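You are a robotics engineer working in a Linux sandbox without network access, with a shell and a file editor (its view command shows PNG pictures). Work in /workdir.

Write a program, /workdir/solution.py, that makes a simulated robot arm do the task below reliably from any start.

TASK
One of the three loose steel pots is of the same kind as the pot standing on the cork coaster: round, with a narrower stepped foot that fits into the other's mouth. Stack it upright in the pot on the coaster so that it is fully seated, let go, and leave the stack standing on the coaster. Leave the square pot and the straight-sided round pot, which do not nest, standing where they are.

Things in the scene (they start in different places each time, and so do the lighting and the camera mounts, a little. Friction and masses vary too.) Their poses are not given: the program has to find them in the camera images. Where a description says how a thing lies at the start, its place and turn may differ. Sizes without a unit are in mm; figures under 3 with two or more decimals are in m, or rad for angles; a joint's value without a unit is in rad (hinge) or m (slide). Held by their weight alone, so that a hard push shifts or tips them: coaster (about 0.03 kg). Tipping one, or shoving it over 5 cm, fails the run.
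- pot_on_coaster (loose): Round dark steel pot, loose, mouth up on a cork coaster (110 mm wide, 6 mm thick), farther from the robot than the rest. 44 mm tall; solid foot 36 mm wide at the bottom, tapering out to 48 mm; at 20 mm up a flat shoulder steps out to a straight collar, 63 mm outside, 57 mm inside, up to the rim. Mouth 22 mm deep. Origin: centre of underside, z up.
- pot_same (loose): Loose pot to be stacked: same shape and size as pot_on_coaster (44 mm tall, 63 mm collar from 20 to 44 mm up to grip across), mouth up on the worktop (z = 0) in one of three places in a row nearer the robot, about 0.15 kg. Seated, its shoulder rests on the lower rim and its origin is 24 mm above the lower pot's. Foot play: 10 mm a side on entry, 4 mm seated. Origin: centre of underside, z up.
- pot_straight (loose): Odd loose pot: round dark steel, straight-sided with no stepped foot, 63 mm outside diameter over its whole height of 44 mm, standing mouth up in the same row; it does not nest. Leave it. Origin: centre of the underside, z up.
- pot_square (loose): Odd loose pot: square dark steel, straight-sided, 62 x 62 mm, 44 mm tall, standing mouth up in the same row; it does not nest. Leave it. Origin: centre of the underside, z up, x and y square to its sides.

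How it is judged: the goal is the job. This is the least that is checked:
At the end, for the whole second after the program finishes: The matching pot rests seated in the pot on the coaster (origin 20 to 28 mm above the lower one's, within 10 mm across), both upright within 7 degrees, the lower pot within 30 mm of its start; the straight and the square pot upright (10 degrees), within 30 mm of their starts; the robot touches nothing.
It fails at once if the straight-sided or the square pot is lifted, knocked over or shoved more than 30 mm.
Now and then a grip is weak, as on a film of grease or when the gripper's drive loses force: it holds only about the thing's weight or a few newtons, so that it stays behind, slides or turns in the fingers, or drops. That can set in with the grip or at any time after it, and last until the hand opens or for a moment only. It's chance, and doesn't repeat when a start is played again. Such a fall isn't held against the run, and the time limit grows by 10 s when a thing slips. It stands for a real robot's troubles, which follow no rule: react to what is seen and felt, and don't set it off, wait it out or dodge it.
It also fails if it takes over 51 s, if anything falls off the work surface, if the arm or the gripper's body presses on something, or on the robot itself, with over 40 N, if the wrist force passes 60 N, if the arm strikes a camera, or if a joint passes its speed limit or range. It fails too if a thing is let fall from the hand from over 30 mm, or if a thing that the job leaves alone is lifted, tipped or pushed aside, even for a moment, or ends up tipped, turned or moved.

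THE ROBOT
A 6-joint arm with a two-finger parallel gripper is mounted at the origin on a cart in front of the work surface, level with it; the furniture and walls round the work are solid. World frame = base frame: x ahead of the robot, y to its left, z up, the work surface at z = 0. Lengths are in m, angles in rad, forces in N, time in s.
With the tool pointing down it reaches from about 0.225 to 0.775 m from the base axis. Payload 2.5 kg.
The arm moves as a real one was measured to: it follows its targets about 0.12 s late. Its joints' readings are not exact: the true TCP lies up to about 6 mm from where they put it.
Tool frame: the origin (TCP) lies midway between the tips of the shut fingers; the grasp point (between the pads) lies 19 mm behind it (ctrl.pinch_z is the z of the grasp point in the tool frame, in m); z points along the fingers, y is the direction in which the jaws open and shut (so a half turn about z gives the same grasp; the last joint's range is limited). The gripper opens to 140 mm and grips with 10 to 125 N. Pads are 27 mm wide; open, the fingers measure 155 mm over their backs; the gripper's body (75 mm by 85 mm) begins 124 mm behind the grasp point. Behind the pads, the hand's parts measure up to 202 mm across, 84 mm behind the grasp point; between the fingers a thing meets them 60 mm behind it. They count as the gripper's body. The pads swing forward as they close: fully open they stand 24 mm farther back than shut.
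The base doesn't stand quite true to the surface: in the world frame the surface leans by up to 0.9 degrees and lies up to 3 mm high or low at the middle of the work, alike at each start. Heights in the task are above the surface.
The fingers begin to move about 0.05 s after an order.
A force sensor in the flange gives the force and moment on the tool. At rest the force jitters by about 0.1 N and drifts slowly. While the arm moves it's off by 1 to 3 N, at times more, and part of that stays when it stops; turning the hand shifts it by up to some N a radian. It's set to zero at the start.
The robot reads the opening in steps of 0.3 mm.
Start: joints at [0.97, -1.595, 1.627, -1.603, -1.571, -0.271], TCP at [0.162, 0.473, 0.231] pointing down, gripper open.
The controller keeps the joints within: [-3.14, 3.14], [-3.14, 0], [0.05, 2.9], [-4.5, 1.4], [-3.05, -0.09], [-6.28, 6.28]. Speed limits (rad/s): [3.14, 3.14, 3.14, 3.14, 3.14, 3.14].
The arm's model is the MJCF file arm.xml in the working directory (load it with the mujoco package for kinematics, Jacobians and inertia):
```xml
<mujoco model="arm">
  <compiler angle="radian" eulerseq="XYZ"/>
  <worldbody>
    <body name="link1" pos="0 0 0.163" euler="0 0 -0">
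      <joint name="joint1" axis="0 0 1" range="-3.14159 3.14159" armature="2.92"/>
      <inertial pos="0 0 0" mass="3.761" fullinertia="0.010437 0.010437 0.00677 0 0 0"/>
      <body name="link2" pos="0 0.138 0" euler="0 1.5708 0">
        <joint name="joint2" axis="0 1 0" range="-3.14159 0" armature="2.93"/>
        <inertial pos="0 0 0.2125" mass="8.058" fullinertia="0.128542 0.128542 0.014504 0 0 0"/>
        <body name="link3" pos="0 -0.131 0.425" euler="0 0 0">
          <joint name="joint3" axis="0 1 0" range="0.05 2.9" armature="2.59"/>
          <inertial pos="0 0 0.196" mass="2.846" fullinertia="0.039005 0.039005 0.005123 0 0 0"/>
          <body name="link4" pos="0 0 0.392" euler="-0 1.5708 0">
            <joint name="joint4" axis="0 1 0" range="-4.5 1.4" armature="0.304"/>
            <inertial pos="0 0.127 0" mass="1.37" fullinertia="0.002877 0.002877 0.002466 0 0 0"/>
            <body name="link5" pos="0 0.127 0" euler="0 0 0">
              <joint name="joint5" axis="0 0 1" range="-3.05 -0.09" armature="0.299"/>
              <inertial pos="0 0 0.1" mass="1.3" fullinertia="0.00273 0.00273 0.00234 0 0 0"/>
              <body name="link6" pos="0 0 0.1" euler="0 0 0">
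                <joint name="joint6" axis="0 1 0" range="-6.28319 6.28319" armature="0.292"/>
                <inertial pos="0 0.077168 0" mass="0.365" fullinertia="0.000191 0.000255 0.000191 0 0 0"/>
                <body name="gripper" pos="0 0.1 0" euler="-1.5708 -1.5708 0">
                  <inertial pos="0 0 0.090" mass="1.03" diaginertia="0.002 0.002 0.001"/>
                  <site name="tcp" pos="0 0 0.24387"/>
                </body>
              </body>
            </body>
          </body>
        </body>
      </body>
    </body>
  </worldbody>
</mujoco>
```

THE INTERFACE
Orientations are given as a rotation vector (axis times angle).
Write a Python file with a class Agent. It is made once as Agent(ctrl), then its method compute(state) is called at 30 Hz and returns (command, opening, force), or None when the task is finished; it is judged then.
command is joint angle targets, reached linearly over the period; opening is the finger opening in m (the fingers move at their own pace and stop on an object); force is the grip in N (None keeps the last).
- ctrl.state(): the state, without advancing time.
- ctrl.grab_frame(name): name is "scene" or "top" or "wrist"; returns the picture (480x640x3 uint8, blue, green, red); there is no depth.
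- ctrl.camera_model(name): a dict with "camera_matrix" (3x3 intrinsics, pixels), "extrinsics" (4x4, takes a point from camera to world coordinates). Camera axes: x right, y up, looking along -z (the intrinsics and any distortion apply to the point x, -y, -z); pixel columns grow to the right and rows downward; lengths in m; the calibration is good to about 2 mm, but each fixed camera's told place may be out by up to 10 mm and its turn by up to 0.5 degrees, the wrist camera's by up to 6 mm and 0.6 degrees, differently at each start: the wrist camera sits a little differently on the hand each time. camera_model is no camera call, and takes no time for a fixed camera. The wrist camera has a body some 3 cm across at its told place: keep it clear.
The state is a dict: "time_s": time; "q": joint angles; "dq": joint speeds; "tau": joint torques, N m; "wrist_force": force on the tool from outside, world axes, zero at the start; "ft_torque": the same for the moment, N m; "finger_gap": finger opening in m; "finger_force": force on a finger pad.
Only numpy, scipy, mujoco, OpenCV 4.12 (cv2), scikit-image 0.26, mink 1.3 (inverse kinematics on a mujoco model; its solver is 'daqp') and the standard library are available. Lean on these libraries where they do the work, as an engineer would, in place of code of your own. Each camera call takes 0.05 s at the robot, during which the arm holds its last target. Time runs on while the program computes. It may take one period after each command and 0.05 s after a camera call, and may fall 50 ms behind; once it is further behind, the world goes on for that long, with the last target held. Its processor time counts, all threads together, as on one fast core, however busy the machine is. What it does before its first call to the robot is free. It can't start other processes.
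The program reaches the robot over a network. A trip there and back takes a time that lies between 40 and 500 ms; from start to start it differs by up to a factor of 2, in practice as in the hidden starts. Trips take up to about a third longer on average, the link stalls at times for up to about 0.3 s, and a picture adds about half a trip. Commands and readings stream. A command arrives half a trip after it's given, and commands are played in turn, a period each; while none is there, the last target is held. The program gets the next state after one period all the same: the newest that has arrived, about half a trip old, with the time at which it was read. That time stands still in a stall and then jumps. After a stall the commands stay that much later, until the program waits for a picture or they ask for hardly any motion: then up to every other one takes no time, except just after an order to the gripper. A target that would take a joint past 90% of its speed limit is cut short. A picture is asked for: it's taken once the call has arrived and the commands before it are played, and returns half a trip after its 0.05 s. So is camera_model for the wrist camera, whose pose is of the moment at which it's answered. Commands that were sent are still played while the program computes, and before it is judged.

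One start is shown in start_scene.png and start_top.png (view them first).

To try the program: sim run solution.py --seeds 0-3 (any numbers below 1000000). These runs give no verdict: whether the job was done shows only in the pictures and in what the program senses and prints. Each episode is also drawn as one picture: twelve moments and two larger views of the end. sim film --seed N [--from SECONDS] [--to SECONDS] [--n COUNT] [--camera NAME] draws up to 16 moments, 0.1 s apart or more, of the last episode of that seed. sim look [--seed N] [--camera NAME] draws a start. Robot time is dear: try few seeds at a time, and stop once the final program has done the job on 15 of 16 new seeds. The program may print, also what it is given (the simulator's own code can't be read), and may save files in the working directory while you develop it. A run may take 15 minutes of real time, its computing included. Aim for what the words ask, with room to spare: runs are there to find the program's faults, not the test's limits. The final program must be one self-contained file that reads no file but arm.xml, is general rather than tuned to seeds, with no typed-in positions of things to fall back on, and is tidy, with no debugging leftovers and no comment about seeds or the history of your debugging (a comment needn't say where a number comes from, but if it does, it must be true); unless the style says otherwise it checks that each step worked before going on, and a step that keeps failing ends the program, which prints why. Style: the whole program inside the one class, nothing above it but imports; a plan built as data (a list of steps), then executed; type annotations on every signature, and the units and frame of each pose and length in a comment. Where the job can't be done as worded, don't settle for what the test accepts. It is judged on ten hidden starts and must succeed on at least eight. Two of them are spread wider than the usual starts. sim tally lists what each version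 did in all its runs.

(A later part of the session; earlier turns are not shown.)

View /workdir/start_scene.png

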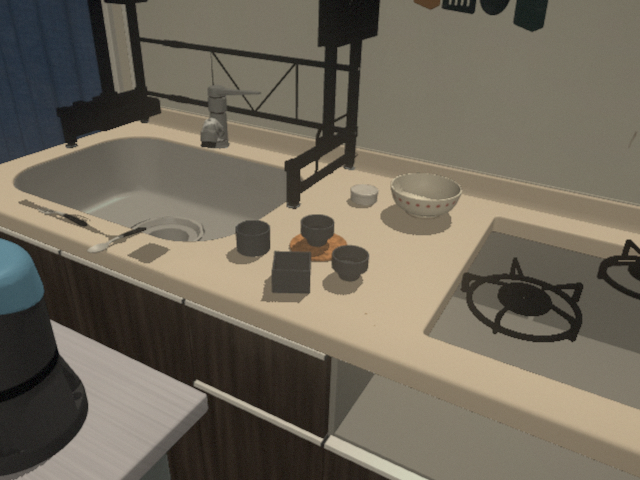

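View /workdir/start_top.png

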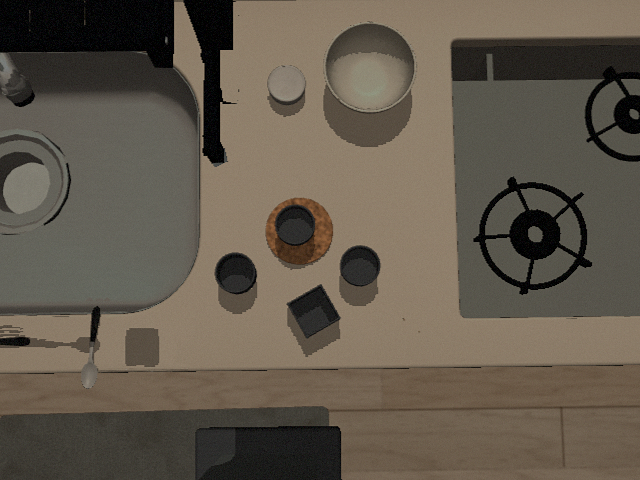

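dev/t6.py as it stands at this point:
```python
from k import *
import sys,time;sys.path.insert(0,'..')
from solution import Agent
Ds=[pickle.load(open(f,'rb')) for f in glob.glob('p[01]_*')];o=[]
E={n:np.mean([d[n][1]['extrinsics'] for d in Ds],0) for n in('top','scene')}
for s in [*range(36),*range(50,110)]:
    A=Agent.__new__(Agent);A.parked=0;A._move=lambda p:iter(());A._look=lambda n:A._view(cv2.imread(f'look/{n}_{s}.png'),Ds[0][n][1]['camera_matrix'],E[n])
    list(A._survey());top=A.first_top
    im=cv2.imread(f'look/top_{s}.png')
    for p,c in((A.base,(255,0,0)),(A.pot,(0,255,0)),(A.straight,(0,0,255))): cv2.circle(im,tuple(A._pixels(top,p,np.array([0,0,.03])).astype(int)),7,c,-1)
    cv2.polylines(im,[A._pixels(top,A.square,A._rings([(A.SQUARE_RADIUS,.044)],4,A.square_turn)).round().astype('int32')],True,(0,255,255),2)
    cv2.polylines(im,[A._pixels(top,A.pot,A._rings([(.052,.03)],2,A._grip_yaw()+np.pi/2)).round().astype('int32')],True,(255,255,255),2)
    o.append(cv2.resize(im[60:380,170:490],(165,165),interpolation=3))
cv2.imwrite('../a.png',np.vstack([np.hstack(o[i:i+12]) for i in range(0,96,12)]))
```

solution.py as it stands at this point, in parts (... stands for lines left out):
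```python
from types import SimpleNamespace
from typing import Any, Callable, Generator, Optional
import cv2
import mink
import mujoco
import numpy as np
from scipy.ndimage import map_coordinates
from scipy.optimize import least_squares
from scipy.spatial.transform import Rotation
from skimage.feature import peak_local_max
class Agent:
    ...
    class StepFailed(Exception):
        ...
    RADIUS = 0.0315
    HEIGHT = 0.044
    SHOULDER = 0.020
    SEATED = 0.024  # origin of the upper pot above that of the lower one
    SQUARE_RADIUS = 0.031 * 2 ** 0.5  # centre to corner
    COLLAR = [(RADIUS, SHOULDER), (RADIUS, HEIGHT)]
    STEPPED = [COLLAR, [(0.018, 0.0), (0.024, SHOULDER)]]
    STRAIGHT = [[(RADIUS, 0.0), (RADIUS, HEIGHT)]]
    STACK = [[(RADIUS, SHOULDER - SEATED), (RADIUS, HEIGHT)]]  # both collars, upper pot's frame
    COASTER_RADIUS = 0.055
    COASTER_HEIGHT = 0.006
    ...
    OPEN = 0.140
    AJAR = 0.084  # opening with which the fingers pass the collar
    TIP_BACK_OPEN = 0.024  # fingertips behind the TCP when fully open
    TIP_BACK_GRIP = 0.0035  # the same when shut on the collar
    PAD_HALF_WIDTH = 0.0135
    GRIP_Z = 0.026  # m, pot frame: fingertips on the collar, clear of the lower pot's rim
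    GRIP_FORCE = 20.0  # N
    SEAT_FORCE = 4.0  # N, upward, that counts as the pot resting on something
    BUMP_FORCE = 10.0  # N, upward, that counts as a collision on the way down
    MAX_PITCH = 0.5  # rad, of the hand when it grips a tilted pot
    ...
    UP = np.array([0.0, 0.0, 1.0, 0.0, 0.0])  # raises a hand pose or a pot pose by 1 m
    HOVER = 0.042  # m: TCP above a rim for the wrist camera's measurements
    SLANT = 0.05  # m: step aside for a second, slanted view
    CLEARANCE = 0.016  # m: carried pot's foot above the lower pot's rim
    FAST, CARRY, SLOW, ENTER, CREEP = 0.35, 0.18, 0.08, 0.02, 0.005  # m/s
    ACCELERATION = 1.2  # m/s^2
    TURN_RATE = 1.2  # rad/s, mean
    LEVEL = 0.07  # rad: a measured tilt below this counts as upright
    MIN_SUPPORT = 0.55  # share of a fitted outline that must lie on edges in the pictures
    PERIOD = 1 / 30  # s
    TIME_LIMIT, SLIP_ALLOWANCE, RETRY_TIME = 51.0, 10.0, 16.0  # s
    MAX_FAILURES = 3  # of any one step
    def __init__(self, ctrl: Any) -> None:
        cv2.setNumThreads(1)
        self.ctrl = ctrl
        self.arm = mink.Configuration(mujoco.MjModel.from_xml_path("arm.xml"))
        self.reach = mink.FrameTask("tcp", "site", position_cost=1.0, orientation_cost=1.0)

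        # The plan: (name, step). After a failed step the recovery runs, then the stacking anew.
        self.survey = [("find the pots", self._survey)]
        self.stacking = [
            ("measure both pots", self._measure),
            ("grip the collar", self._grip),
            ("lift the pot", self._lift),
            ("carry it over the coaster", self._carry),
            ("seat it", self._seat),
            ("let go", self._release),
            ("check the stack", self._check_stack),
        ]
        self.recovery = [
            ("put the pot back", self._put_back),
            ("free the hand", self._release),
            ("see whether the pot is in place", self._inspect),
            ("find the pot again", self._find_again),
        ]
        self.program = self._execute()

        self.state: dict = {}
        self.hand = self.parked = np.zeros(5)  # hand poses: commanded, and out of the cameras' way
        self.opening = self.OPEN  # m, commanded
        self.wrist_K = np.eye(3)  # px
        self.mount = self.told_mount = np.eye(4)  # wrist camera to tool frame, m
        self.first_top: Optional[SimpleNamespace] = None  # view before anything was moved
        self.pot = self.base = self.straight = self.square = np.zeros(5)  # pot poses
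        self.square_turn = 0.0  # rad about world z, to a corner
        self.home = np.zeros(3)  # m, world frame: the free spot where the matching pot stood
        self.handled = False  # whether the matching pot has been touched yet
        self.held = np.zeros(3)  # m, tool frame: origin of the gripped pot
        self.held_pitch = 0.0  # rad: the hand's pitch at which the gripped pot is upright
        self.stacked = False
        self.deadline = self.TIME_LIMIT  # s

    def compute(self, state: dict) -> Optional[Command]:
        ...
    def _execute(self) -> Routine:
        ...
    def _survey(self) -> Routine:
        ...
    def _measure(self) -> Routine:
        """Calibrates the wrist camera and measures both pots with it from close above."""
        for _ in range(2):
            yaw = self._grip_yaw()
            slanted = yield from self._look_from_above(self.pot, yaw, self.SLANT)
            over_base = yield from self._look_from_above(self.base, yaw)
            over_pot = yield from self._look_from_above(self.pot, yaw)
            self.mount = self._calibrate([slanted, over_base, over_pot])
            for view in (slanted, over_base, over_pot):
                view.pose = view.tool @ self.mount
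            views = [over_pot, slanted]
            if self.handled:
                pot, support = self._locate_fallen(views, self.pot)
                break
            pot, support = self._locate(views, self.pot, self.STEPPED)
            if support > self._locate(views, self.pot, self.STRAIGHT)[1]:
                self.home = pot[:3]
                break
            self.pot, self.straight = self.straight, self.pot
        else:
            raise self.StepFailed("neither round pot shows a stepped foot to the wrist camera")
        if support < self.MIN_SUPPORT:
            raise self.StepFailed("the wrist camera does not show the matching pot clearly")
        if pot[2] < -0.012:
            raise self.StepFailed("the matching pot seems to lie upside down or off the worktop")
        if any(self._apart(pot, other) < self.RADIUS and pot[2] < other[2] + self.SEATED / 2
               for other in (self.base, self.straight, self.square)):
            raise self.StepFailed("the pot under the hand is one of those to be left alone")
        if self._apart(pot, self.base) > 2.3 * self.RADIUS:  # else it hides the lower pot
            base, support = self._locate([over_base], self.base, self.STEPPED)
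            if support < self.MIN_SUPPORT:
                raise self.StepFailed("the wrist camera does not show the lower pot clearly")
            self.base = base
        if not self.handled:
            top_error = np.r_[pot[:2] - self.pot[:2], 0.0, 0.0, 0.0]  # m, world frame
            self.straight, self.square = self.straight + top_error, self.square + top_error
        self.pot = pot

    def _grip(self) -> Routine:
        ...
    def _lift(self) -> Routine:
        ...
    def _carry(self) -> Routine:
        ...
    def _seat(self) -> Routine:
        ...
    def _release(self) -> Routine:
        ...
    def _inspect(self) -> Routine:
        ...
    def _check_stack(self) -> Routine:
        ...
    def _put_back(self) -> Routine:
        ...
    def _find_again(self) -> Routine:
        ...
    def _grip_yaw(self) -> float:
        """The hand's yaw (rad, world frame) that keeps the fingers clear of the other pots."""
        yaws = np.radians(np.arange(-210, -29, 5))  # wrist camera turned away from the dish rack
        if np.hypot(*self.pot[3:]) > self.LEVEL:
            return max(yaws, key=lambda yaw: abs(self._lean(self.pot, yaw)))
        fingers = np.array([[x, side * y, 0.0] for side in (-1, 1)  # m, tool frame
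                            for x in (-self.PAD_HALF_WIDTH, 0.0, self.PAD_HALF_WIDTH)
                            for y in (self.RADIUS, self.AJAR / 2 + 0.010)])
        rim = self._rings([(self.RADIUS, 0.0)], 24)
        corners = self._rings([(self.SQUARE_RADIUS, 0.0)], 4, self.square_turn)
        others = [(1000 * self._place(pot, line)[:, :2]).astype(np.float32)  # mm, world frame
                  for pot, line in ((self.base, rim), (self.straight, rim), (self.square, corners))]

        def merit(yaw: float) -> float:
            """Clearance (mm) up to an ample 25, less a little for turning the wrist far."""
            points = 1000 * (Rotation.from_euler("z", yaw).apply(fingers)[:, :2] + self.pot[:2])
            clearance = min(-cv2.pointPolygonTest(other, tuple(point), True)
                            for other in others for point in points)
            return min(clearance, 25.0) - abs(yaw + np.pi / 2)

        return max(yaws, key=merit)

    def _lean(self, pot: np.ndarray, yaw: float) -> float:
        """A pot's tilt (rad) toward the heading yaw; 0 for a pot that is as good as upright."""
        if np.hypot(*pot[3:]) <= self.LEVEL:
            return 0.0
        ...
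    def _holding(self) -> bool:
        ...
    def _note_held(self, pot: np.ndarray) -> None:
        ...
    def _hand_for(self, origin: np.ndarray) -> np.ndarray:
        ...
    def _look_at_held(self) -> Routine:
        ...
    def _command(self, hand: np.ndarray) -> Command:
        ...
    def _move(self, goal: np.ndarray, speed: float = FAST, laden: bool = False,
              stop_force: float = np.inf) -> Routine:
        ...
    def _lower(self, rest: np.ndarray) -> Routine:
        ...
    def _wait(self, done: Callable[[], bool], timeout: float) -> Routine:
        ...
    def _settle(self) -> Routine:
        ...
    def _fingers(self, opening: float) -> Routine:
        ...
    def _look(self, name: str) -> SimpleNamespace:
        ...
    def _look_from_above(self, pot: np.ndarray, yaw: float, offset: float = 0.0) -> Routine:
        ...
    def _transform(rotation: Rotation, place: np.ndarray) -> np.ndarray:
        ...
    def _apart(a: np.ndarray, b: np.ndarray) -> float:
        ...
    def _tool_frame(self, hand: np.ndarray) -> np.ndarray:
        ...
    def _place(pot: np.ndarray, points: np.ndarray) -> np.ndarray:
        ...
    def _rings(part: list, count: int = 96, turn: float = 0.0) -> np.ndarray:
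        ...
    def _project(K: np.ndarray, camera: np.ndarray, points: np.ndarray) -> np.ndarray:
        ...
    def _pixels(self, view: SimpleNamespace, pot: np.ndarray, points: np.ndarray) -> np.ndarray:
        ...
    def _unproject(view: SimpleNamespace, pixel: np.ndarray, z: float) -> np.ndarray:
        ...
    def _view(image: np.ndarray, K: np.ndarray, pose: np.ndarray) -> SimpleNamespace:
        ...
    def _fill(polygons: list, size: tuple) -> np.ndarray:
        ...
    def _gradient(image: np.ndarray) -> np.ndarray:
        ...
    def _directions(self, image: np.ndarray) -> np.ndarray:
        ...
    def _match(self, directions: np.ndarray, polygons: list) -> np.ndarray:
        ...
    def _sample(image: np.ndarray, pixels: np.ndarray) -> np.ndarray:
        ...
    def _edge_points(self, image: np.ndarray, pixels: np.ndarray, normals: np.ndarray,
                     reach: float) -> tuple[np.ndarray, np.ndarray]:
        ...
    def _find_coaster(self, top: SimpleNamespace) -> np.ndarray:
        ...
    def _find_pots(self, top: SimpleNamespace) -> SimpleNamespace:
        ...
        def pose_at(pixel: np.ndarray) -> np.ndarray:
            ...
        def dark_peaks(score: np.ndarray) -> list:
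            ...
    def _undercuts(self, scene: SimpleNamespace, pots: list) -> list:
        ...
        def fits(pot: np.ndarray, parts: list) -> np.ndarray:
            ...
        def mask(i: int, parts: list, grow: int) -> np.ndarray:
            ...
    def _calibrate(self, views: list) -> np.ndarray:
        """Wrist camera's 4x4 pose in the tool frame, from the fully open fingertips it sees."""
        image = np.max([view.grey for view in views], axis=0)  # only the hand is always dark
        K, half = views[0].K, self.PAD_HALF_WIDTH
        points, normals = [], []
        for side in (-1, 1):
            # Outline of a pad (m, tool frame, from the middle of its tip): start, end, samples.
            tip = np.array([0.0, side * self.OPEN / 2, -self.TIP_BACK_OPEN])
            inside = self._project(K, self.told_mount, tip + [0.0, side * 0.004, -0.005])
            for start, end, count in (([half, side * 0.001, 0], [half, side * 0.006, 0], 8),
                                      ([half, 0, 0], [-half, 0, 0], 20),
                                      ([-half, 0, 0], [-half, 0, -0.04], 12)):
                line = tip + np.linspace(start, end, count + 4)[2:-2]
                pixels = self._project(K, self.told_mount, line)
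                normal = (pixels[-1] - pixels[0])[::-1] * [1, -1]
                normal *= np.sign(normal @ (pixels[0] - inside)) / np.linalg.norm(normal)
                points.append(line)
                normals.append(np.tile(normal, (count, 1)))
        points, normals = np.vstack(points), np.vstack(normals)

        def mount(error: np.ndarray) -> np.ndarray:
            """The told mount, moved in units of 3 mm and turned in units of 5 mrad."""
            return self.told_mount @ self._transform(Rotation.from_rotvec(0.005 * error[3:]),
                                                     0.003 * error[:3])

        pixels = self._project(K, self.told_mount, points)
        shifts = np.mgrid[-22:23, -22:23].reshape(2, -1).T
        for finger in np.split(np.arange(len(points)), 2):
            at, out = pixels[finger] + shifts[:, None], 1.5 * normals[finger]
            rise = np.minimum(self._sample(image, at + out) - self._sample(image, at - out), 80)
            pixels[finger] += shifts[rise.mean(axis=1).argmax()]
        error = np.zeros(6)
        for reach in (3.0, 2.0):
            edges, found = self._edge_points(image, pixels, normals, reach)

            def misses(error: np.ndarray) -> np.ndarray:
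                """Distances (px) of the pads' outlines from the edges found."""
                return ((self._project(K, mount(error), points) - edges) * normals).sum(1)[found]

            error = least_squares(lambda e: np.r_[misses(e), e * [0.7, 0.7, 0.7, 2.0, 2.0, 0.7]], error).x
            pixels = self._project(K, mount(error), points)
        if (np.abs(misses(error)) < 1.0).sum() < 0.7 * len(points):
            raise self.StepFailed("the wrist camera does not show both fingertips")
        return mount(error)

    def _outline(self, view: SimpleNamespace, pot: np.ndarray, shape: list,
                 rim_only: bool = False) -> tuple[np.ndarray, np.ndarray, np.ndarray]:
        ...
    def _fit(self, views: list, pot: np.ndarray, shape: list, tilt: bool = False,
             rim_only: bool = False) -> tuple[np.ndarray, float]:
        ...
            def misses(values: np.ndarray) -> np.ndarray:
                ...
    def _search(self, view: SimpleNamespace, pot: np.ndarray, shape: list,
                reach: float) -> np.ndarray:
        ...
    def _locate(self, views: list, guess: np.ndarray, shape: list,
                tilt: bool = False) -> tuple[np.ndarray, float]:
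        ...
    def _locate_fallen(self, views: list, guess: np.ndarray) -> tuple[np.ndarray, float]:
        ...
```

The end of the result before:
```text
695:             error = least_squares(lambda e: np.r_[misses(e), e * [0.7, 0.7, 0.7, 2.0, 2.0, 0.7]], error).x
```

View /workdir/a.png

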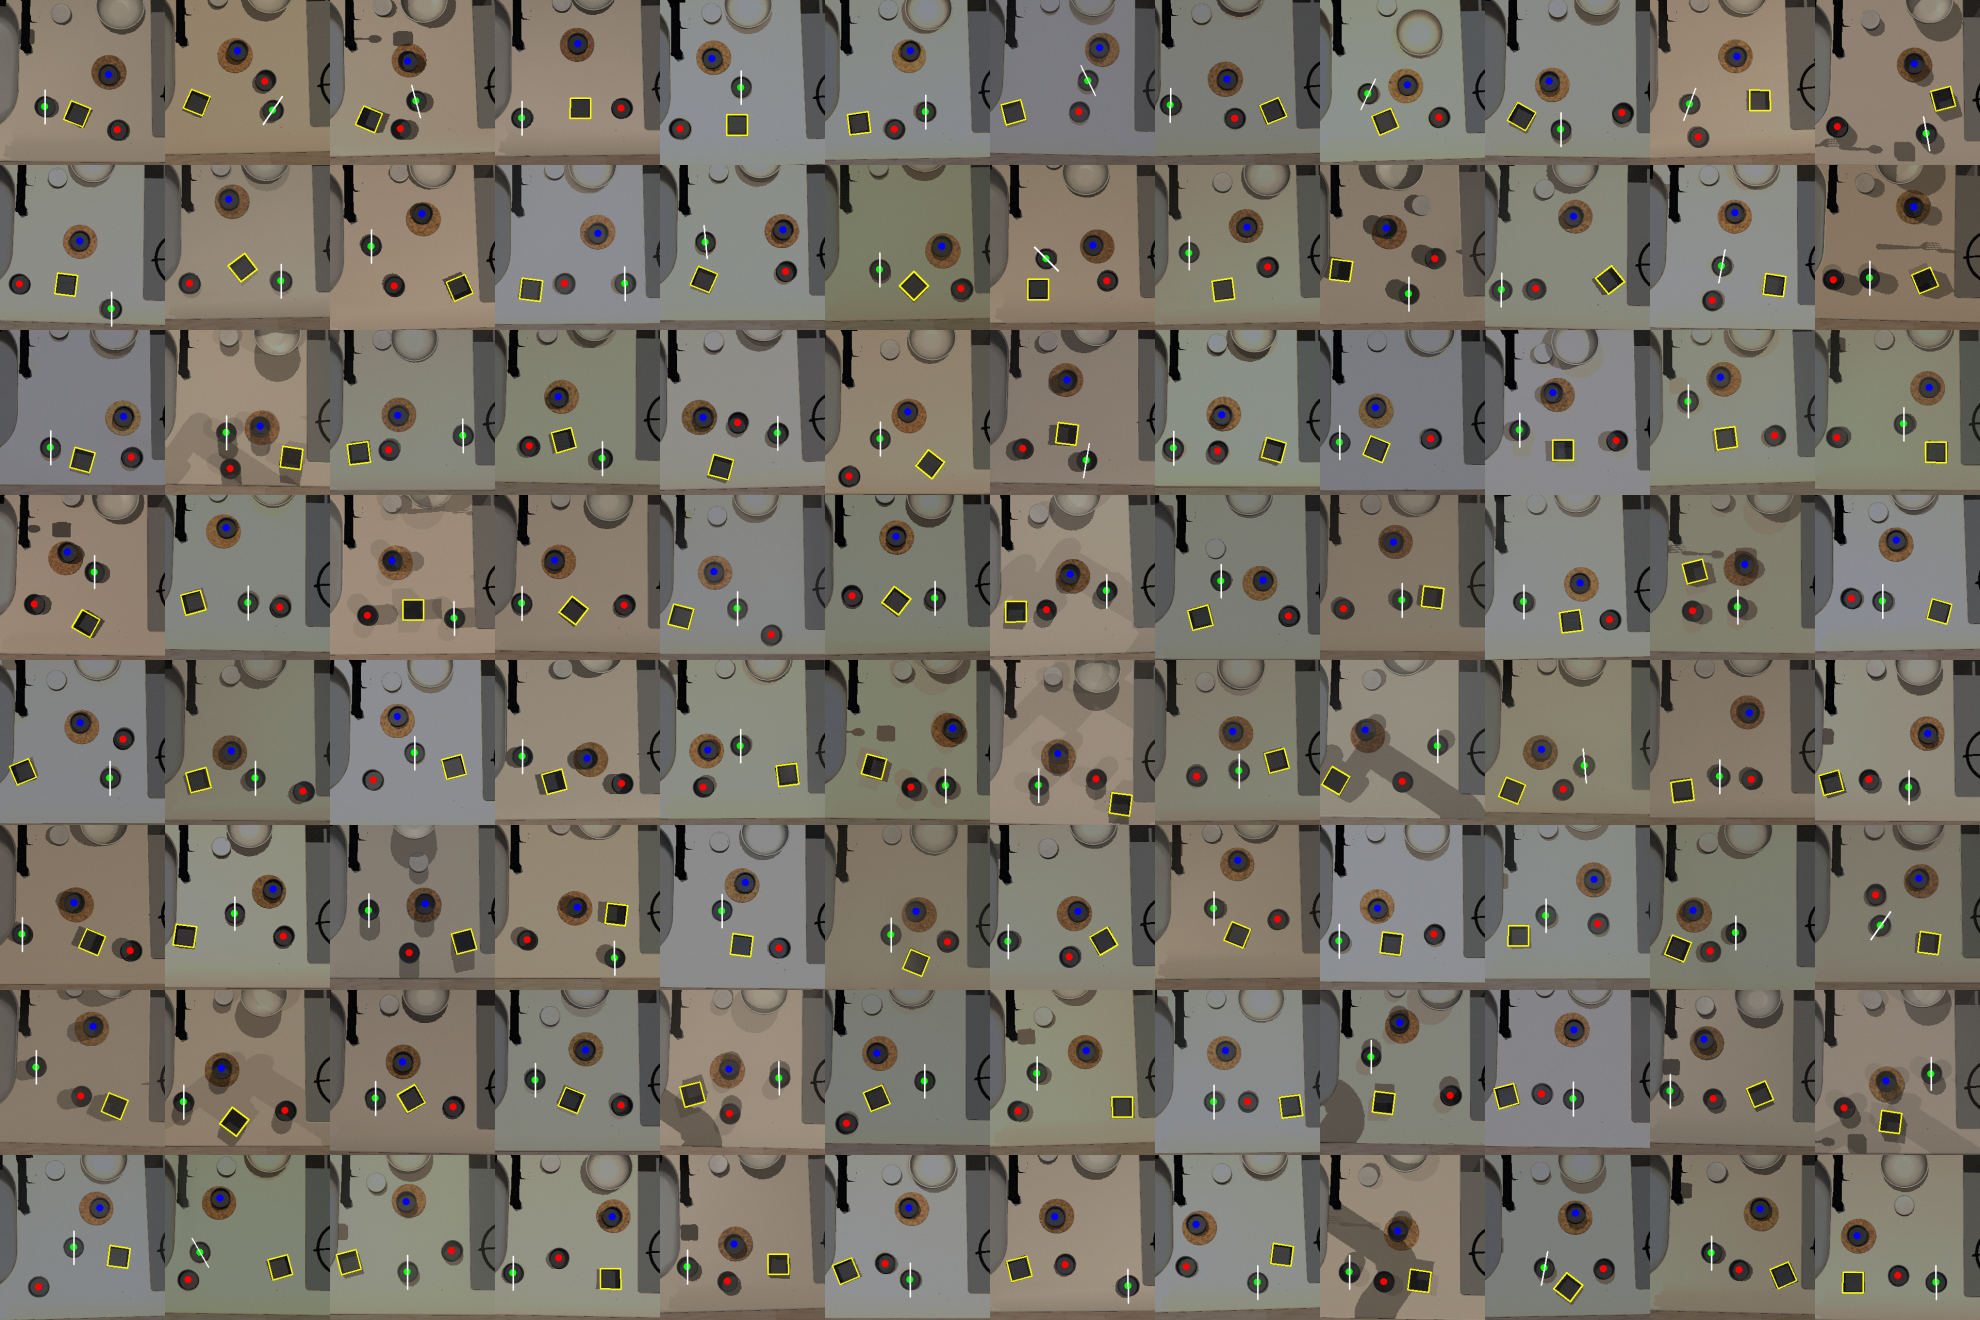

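```bash
cd /workdir; python - <<'E'
s=open('solution.py').read()
def between(a,b,new):
    global s
    i=s.index(a);j=s.index(b,i);s=s[:i]+new+s[j:]
def rep(a,b):
    global s
    assert s.count(a)==1,a
    s=s.replace(a,b)
between("        fingers = np.array([[x, side","        return max(yaws, key=merit)",'''        reach = self.AJAR / 2 + 0.010  # m, tool y: the fingers' backs
        fingers, surround = (  # points (m, tool frame) where the fingers pass, and just beyond
            np.array([[x, side * y, 0.0] for side in (-1, 1) for y in spread
                      for x in (-self.PAD_HALF_WIDTH, 0.0, self.PAD_HALF_WIDTH)])
            for spread in ((self.RADIUS, reach), reach + np.arange(-0.008, 0.020, 0.002)))
        rim = self._rings([(self.RADIUS, 0.0)], 24)
        corners = self._rings([(self.SQUARE_RADIUS, 0.0)], 4, self.square_turn)
        others = [(1000 * self._place(pot, line)[:, :2]).astype(np.float32)  # mm, world frame
                  for pot, line in ((self.base, rim), (self.straight, rim), (self.square, corners))]
        edges = (self._directions(self.first_top.grey) ** 2).sum(axis=2)
        as_seen = self.pot - self.top_error + self.GRIP_Z * self.UP

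        def merit(yaw: float) -> float:
            """Clearance (mm) up to an ample 25, less some for other clutter and for a far turn."""
            turn = Rotation.from_euler("z", yaw)
            clearance = min(-cv2.pointPolygonTest(other, tuple(point), True) for other in others
                            for point in 1000 * (turn.apply(fingers)[:, :2] + self.pot[:2]))
            pixels = self._pixels(self.first_top, as_seen, turn.apply(surround))
            cluttered = self._sample(edges, pixels).max() > 0.5
            return min(clearance, 25.0) - 4.0 * cluttered - 3.0 * abs(yaw + np.pi / 2)

''')
rep("clear of the other pots.","clear of other things.")
rep('''            top_error = np.r_[pot[:2] - self.pot[:2], 0.0, 0.0, 0.0]  # m, world frame
            self.straight, self.square = self.straight + top_error, self.square + top_error
''','''            self.top_error = np.r_[pot[:2] - self.pot[:2], 0.0, 0.0, 0.0]
            self.straight = self.straight + self.top_error
            self.square = self.square + self.top_error
''')
rep('''        self.pot = self.base = ''','''        self.top_error = np.zeros(5)  # m, world frame: corrects a pot pose from the top camera
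        self.pot = self.base = ''')
rep("e * [0.7, 0.7, 0.7, 2.0, 2.0, 0.7]]","e * prior]")
rep("        error = np.zeros(6)\n","        error = np.zeros(6)\n        prior = np.array([0.7, 0.7, 0.7, 2.0, 2.0, 0.7])  # the pads say little about the tilt\n")
open('solution.py','w').write(s)
E
awk 'length>100{print FNR": "$0}' solution.py; (cd dev; python t6.py)
(cat solution.py dev/wrap.txt dev/inj.txt; echo "MODE='seat'") > inject.py; sim run inject.py --seeds 44; cat solution.py dev/wrap.txt > debug.py; sim run debug.py --seeds 51,57,106
```

View /workdir/a.png

```text
seed 44: ran (17.98 s, 0.78 s of it while the program computed)
  peaks (forces smoothed over 0.04 s; joint_speed as a share of its limit): {'wrist_N': 6.34, 'joint_speed': 0.56}
  printed:
    ev [0.92, -0.92]
    6.3 fit n2 sh2 rim0 [ 467.  -196.8    2.1] d [ 0.8 -0.9  2.1] [0. 0.] 0.98 gap 139.9 0.0
    6.3 fit n2 sh1 rim0 [ 467.4 -197.2    2.9] d [ 1.8 -1.8  2.9] [0. 0.] 0.59 gap 139.9 0.0
    6.3 fit n1 sh2 rim0 [ 598.2 -128.3    8.3] d [ 0.9 -0.   2.3] [0. 0.] 0.99 gap 139.9 0.0
    9.8 slide 2.5 gap 62.8 20
    11.2 slide 0.0 gap 62.8 20
    12.3 s: step 'seat it' failed: the pot slipped out of the fingers
    13.1 s: step 'put the pot back' failed: the pot slipped out of the fingers
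    16.5 fit n2 sh1 rim1 [ 599.8 -128.5   32.9] d [ 0.6 -0.6  0.6] [0. 0.] 0.98 gap 139.9 0.0
    16.5 s: the pot is seated in the pot on the coaster.
    dev/r_48426.pkl
seed 44 drawn, picture: /workdir/pics/film_19_44.png
1 run
seed 51: ran (19.91 s, 0.75 s of it while the program computed)
  peaks (forces smoothed over 0.04 s; joint_speed as a share of its limit): {'wrist_N': 8.73, 'joint_speed': 0.59}
  printed:
    ev [0.92, -0.93]
    6.9 fit n2 sh2 rim0 [ 474.9 -172.2    0.7] d [-0.6  0.   0.7] [0. 0.] 1.0 gap 139.9 0.0
    6.9 fit n2 sh1 rim0 [ 474.7 -172.4    1. ] d [-0.8 -1.7  1. ] [0. 0.] 0.68 gap 139.9 0.0
    6.9 fit n1 sh2 rim0 [ 705.9 -103.     8.4] d [-0.1 -0.1  2.4] [0. 0.] 1.0 gap 139.9 0.0
    10.6 slide 0.0 gap 62.8 20
    12.4 slide 0.0 gap 62.8 20
    rest err -0.3 held [ 0.  -0.  22.5] yaw -90
    18.4 fit n2 sh1 rim1 [ 705.7 -103.3   31.9] d [ 0.1 -0.1 -0.6] [0. 0.] 0.99 gap 139.9 0.0
    18.4 s: the pot is seated in the pot on the coaster.
    dev/r_47214.pkl
seed 57: ran (18.54 s, 0.72 s of it while the program computed)
  peaks (forces smoothed over 0.04 s; joint_speed as a share of its limit): {'wrist_N': 11.49, 'joint_speed': 0.5}
  printed:
    ev [0.88, -0.93]
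    5.8 fit n2 sh2 rim0 [572.  -82.8   0.3] d [-0.2 -0.4  0.3] [0. 0.] 0.99 gap 139.9 0.0
    5.8 fit n2 sh1 rim0 [571.8 -83.2   1. ] d [-0.6 -1.5  1. ] [0. 0.] 0.63 gap 139.9 0.0
    5.8 fit n1 sh2 rim0 [ 569.9 -213.2    9. ] d [-0.  -0.4  3. ] [0. 0.] 1.0 gap 139.9 0.0
    9.6 slide 0.5 gap 62.0 20
    10.8 slide 0.0 gap 62.0 20
    rest err -1.1 held [ 0. -0. 23.] yaw -105
    17.1 fit n2 sh1 rim1 [ 569.4 -213.5   32.8] d [ 0.  -0.3 -0.1] [0. 0.] 1.0 gap 139.9 0.0
    17.1 s: the pot is seated in the pot on the coaster.
    dev/r_45931.pkl
seed 106: ran (19.16 s, 0.71 s of it while the program computed)
  peaks (forces smoothed over 0.04 s; joint_speed as a share of its limit): {'wrist_N': 10.9, 'joint_speed': 0.54}
  printed:
    ev [0.9, -0.92]
    6.2 fit n2 sh2 rim0 [468.1 -11.8  -1.6] d [-0.1  0.4 -1.6] [0. 0.] 1.0 gap 139.9 0.0
    6.2 fit n2 sh1 rim0 [468.  -12.   -1.1] d [-0.3 -0.6 -1.1] [0. 0.] 0.61 gap 139.9 0.0
    6.2 fit n1 sh2 rim0 [ 596.5 -156.4    8. ] d [-0.3 -0.5  2. ] [0. 0.] 0.98 gap 139.9 0.0
    9.9 slide 0.5 gap 62.8 20
    11.5 slide 0.0 gap 62.8 20
    rest err -0.8 held [ 0. -0. 23.] yaw -90
    17.6 fit n2 sh1 rim1 [ 596.4 -156.8   32.5] d [-0.5 -0.1  0.4] [0. 0.] 1.0 gap 139.9 0.0
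    17.6 s: the pot is seated in the pot on the coaster.
    dev/r_44661.pkl
seed 51 drawn, picture: /workdir/pics/film_22_51.png
seed 57 drawn, picture: /workdir/pics/film_22_57.png
seed 106 drawn, picture: /workdir/pics/film_22_106.png
3 run
Traceback (most recent call last):
  File "/workdir/dev/t6.py", line 12, in <module>
    cv2.polylines(im,[A._pixels(top,A.pot,A._rings([(.052,.03)],2,A._grip_yaw()+np.pi/2)).round().astype('int32')],True,(255,255,255),2)
                                                                  ~~~~~~~~~~~^^
  File "/workdir/dev/../solution.py", line 324, in _grip_yaw
    as_seen = self.pot - self.top_error + self.GRIP_Z * self.UP
                         ^^^^^^^^^^^^^^
AttributeError: 'Agent' object has no attribute 'top_error'
```

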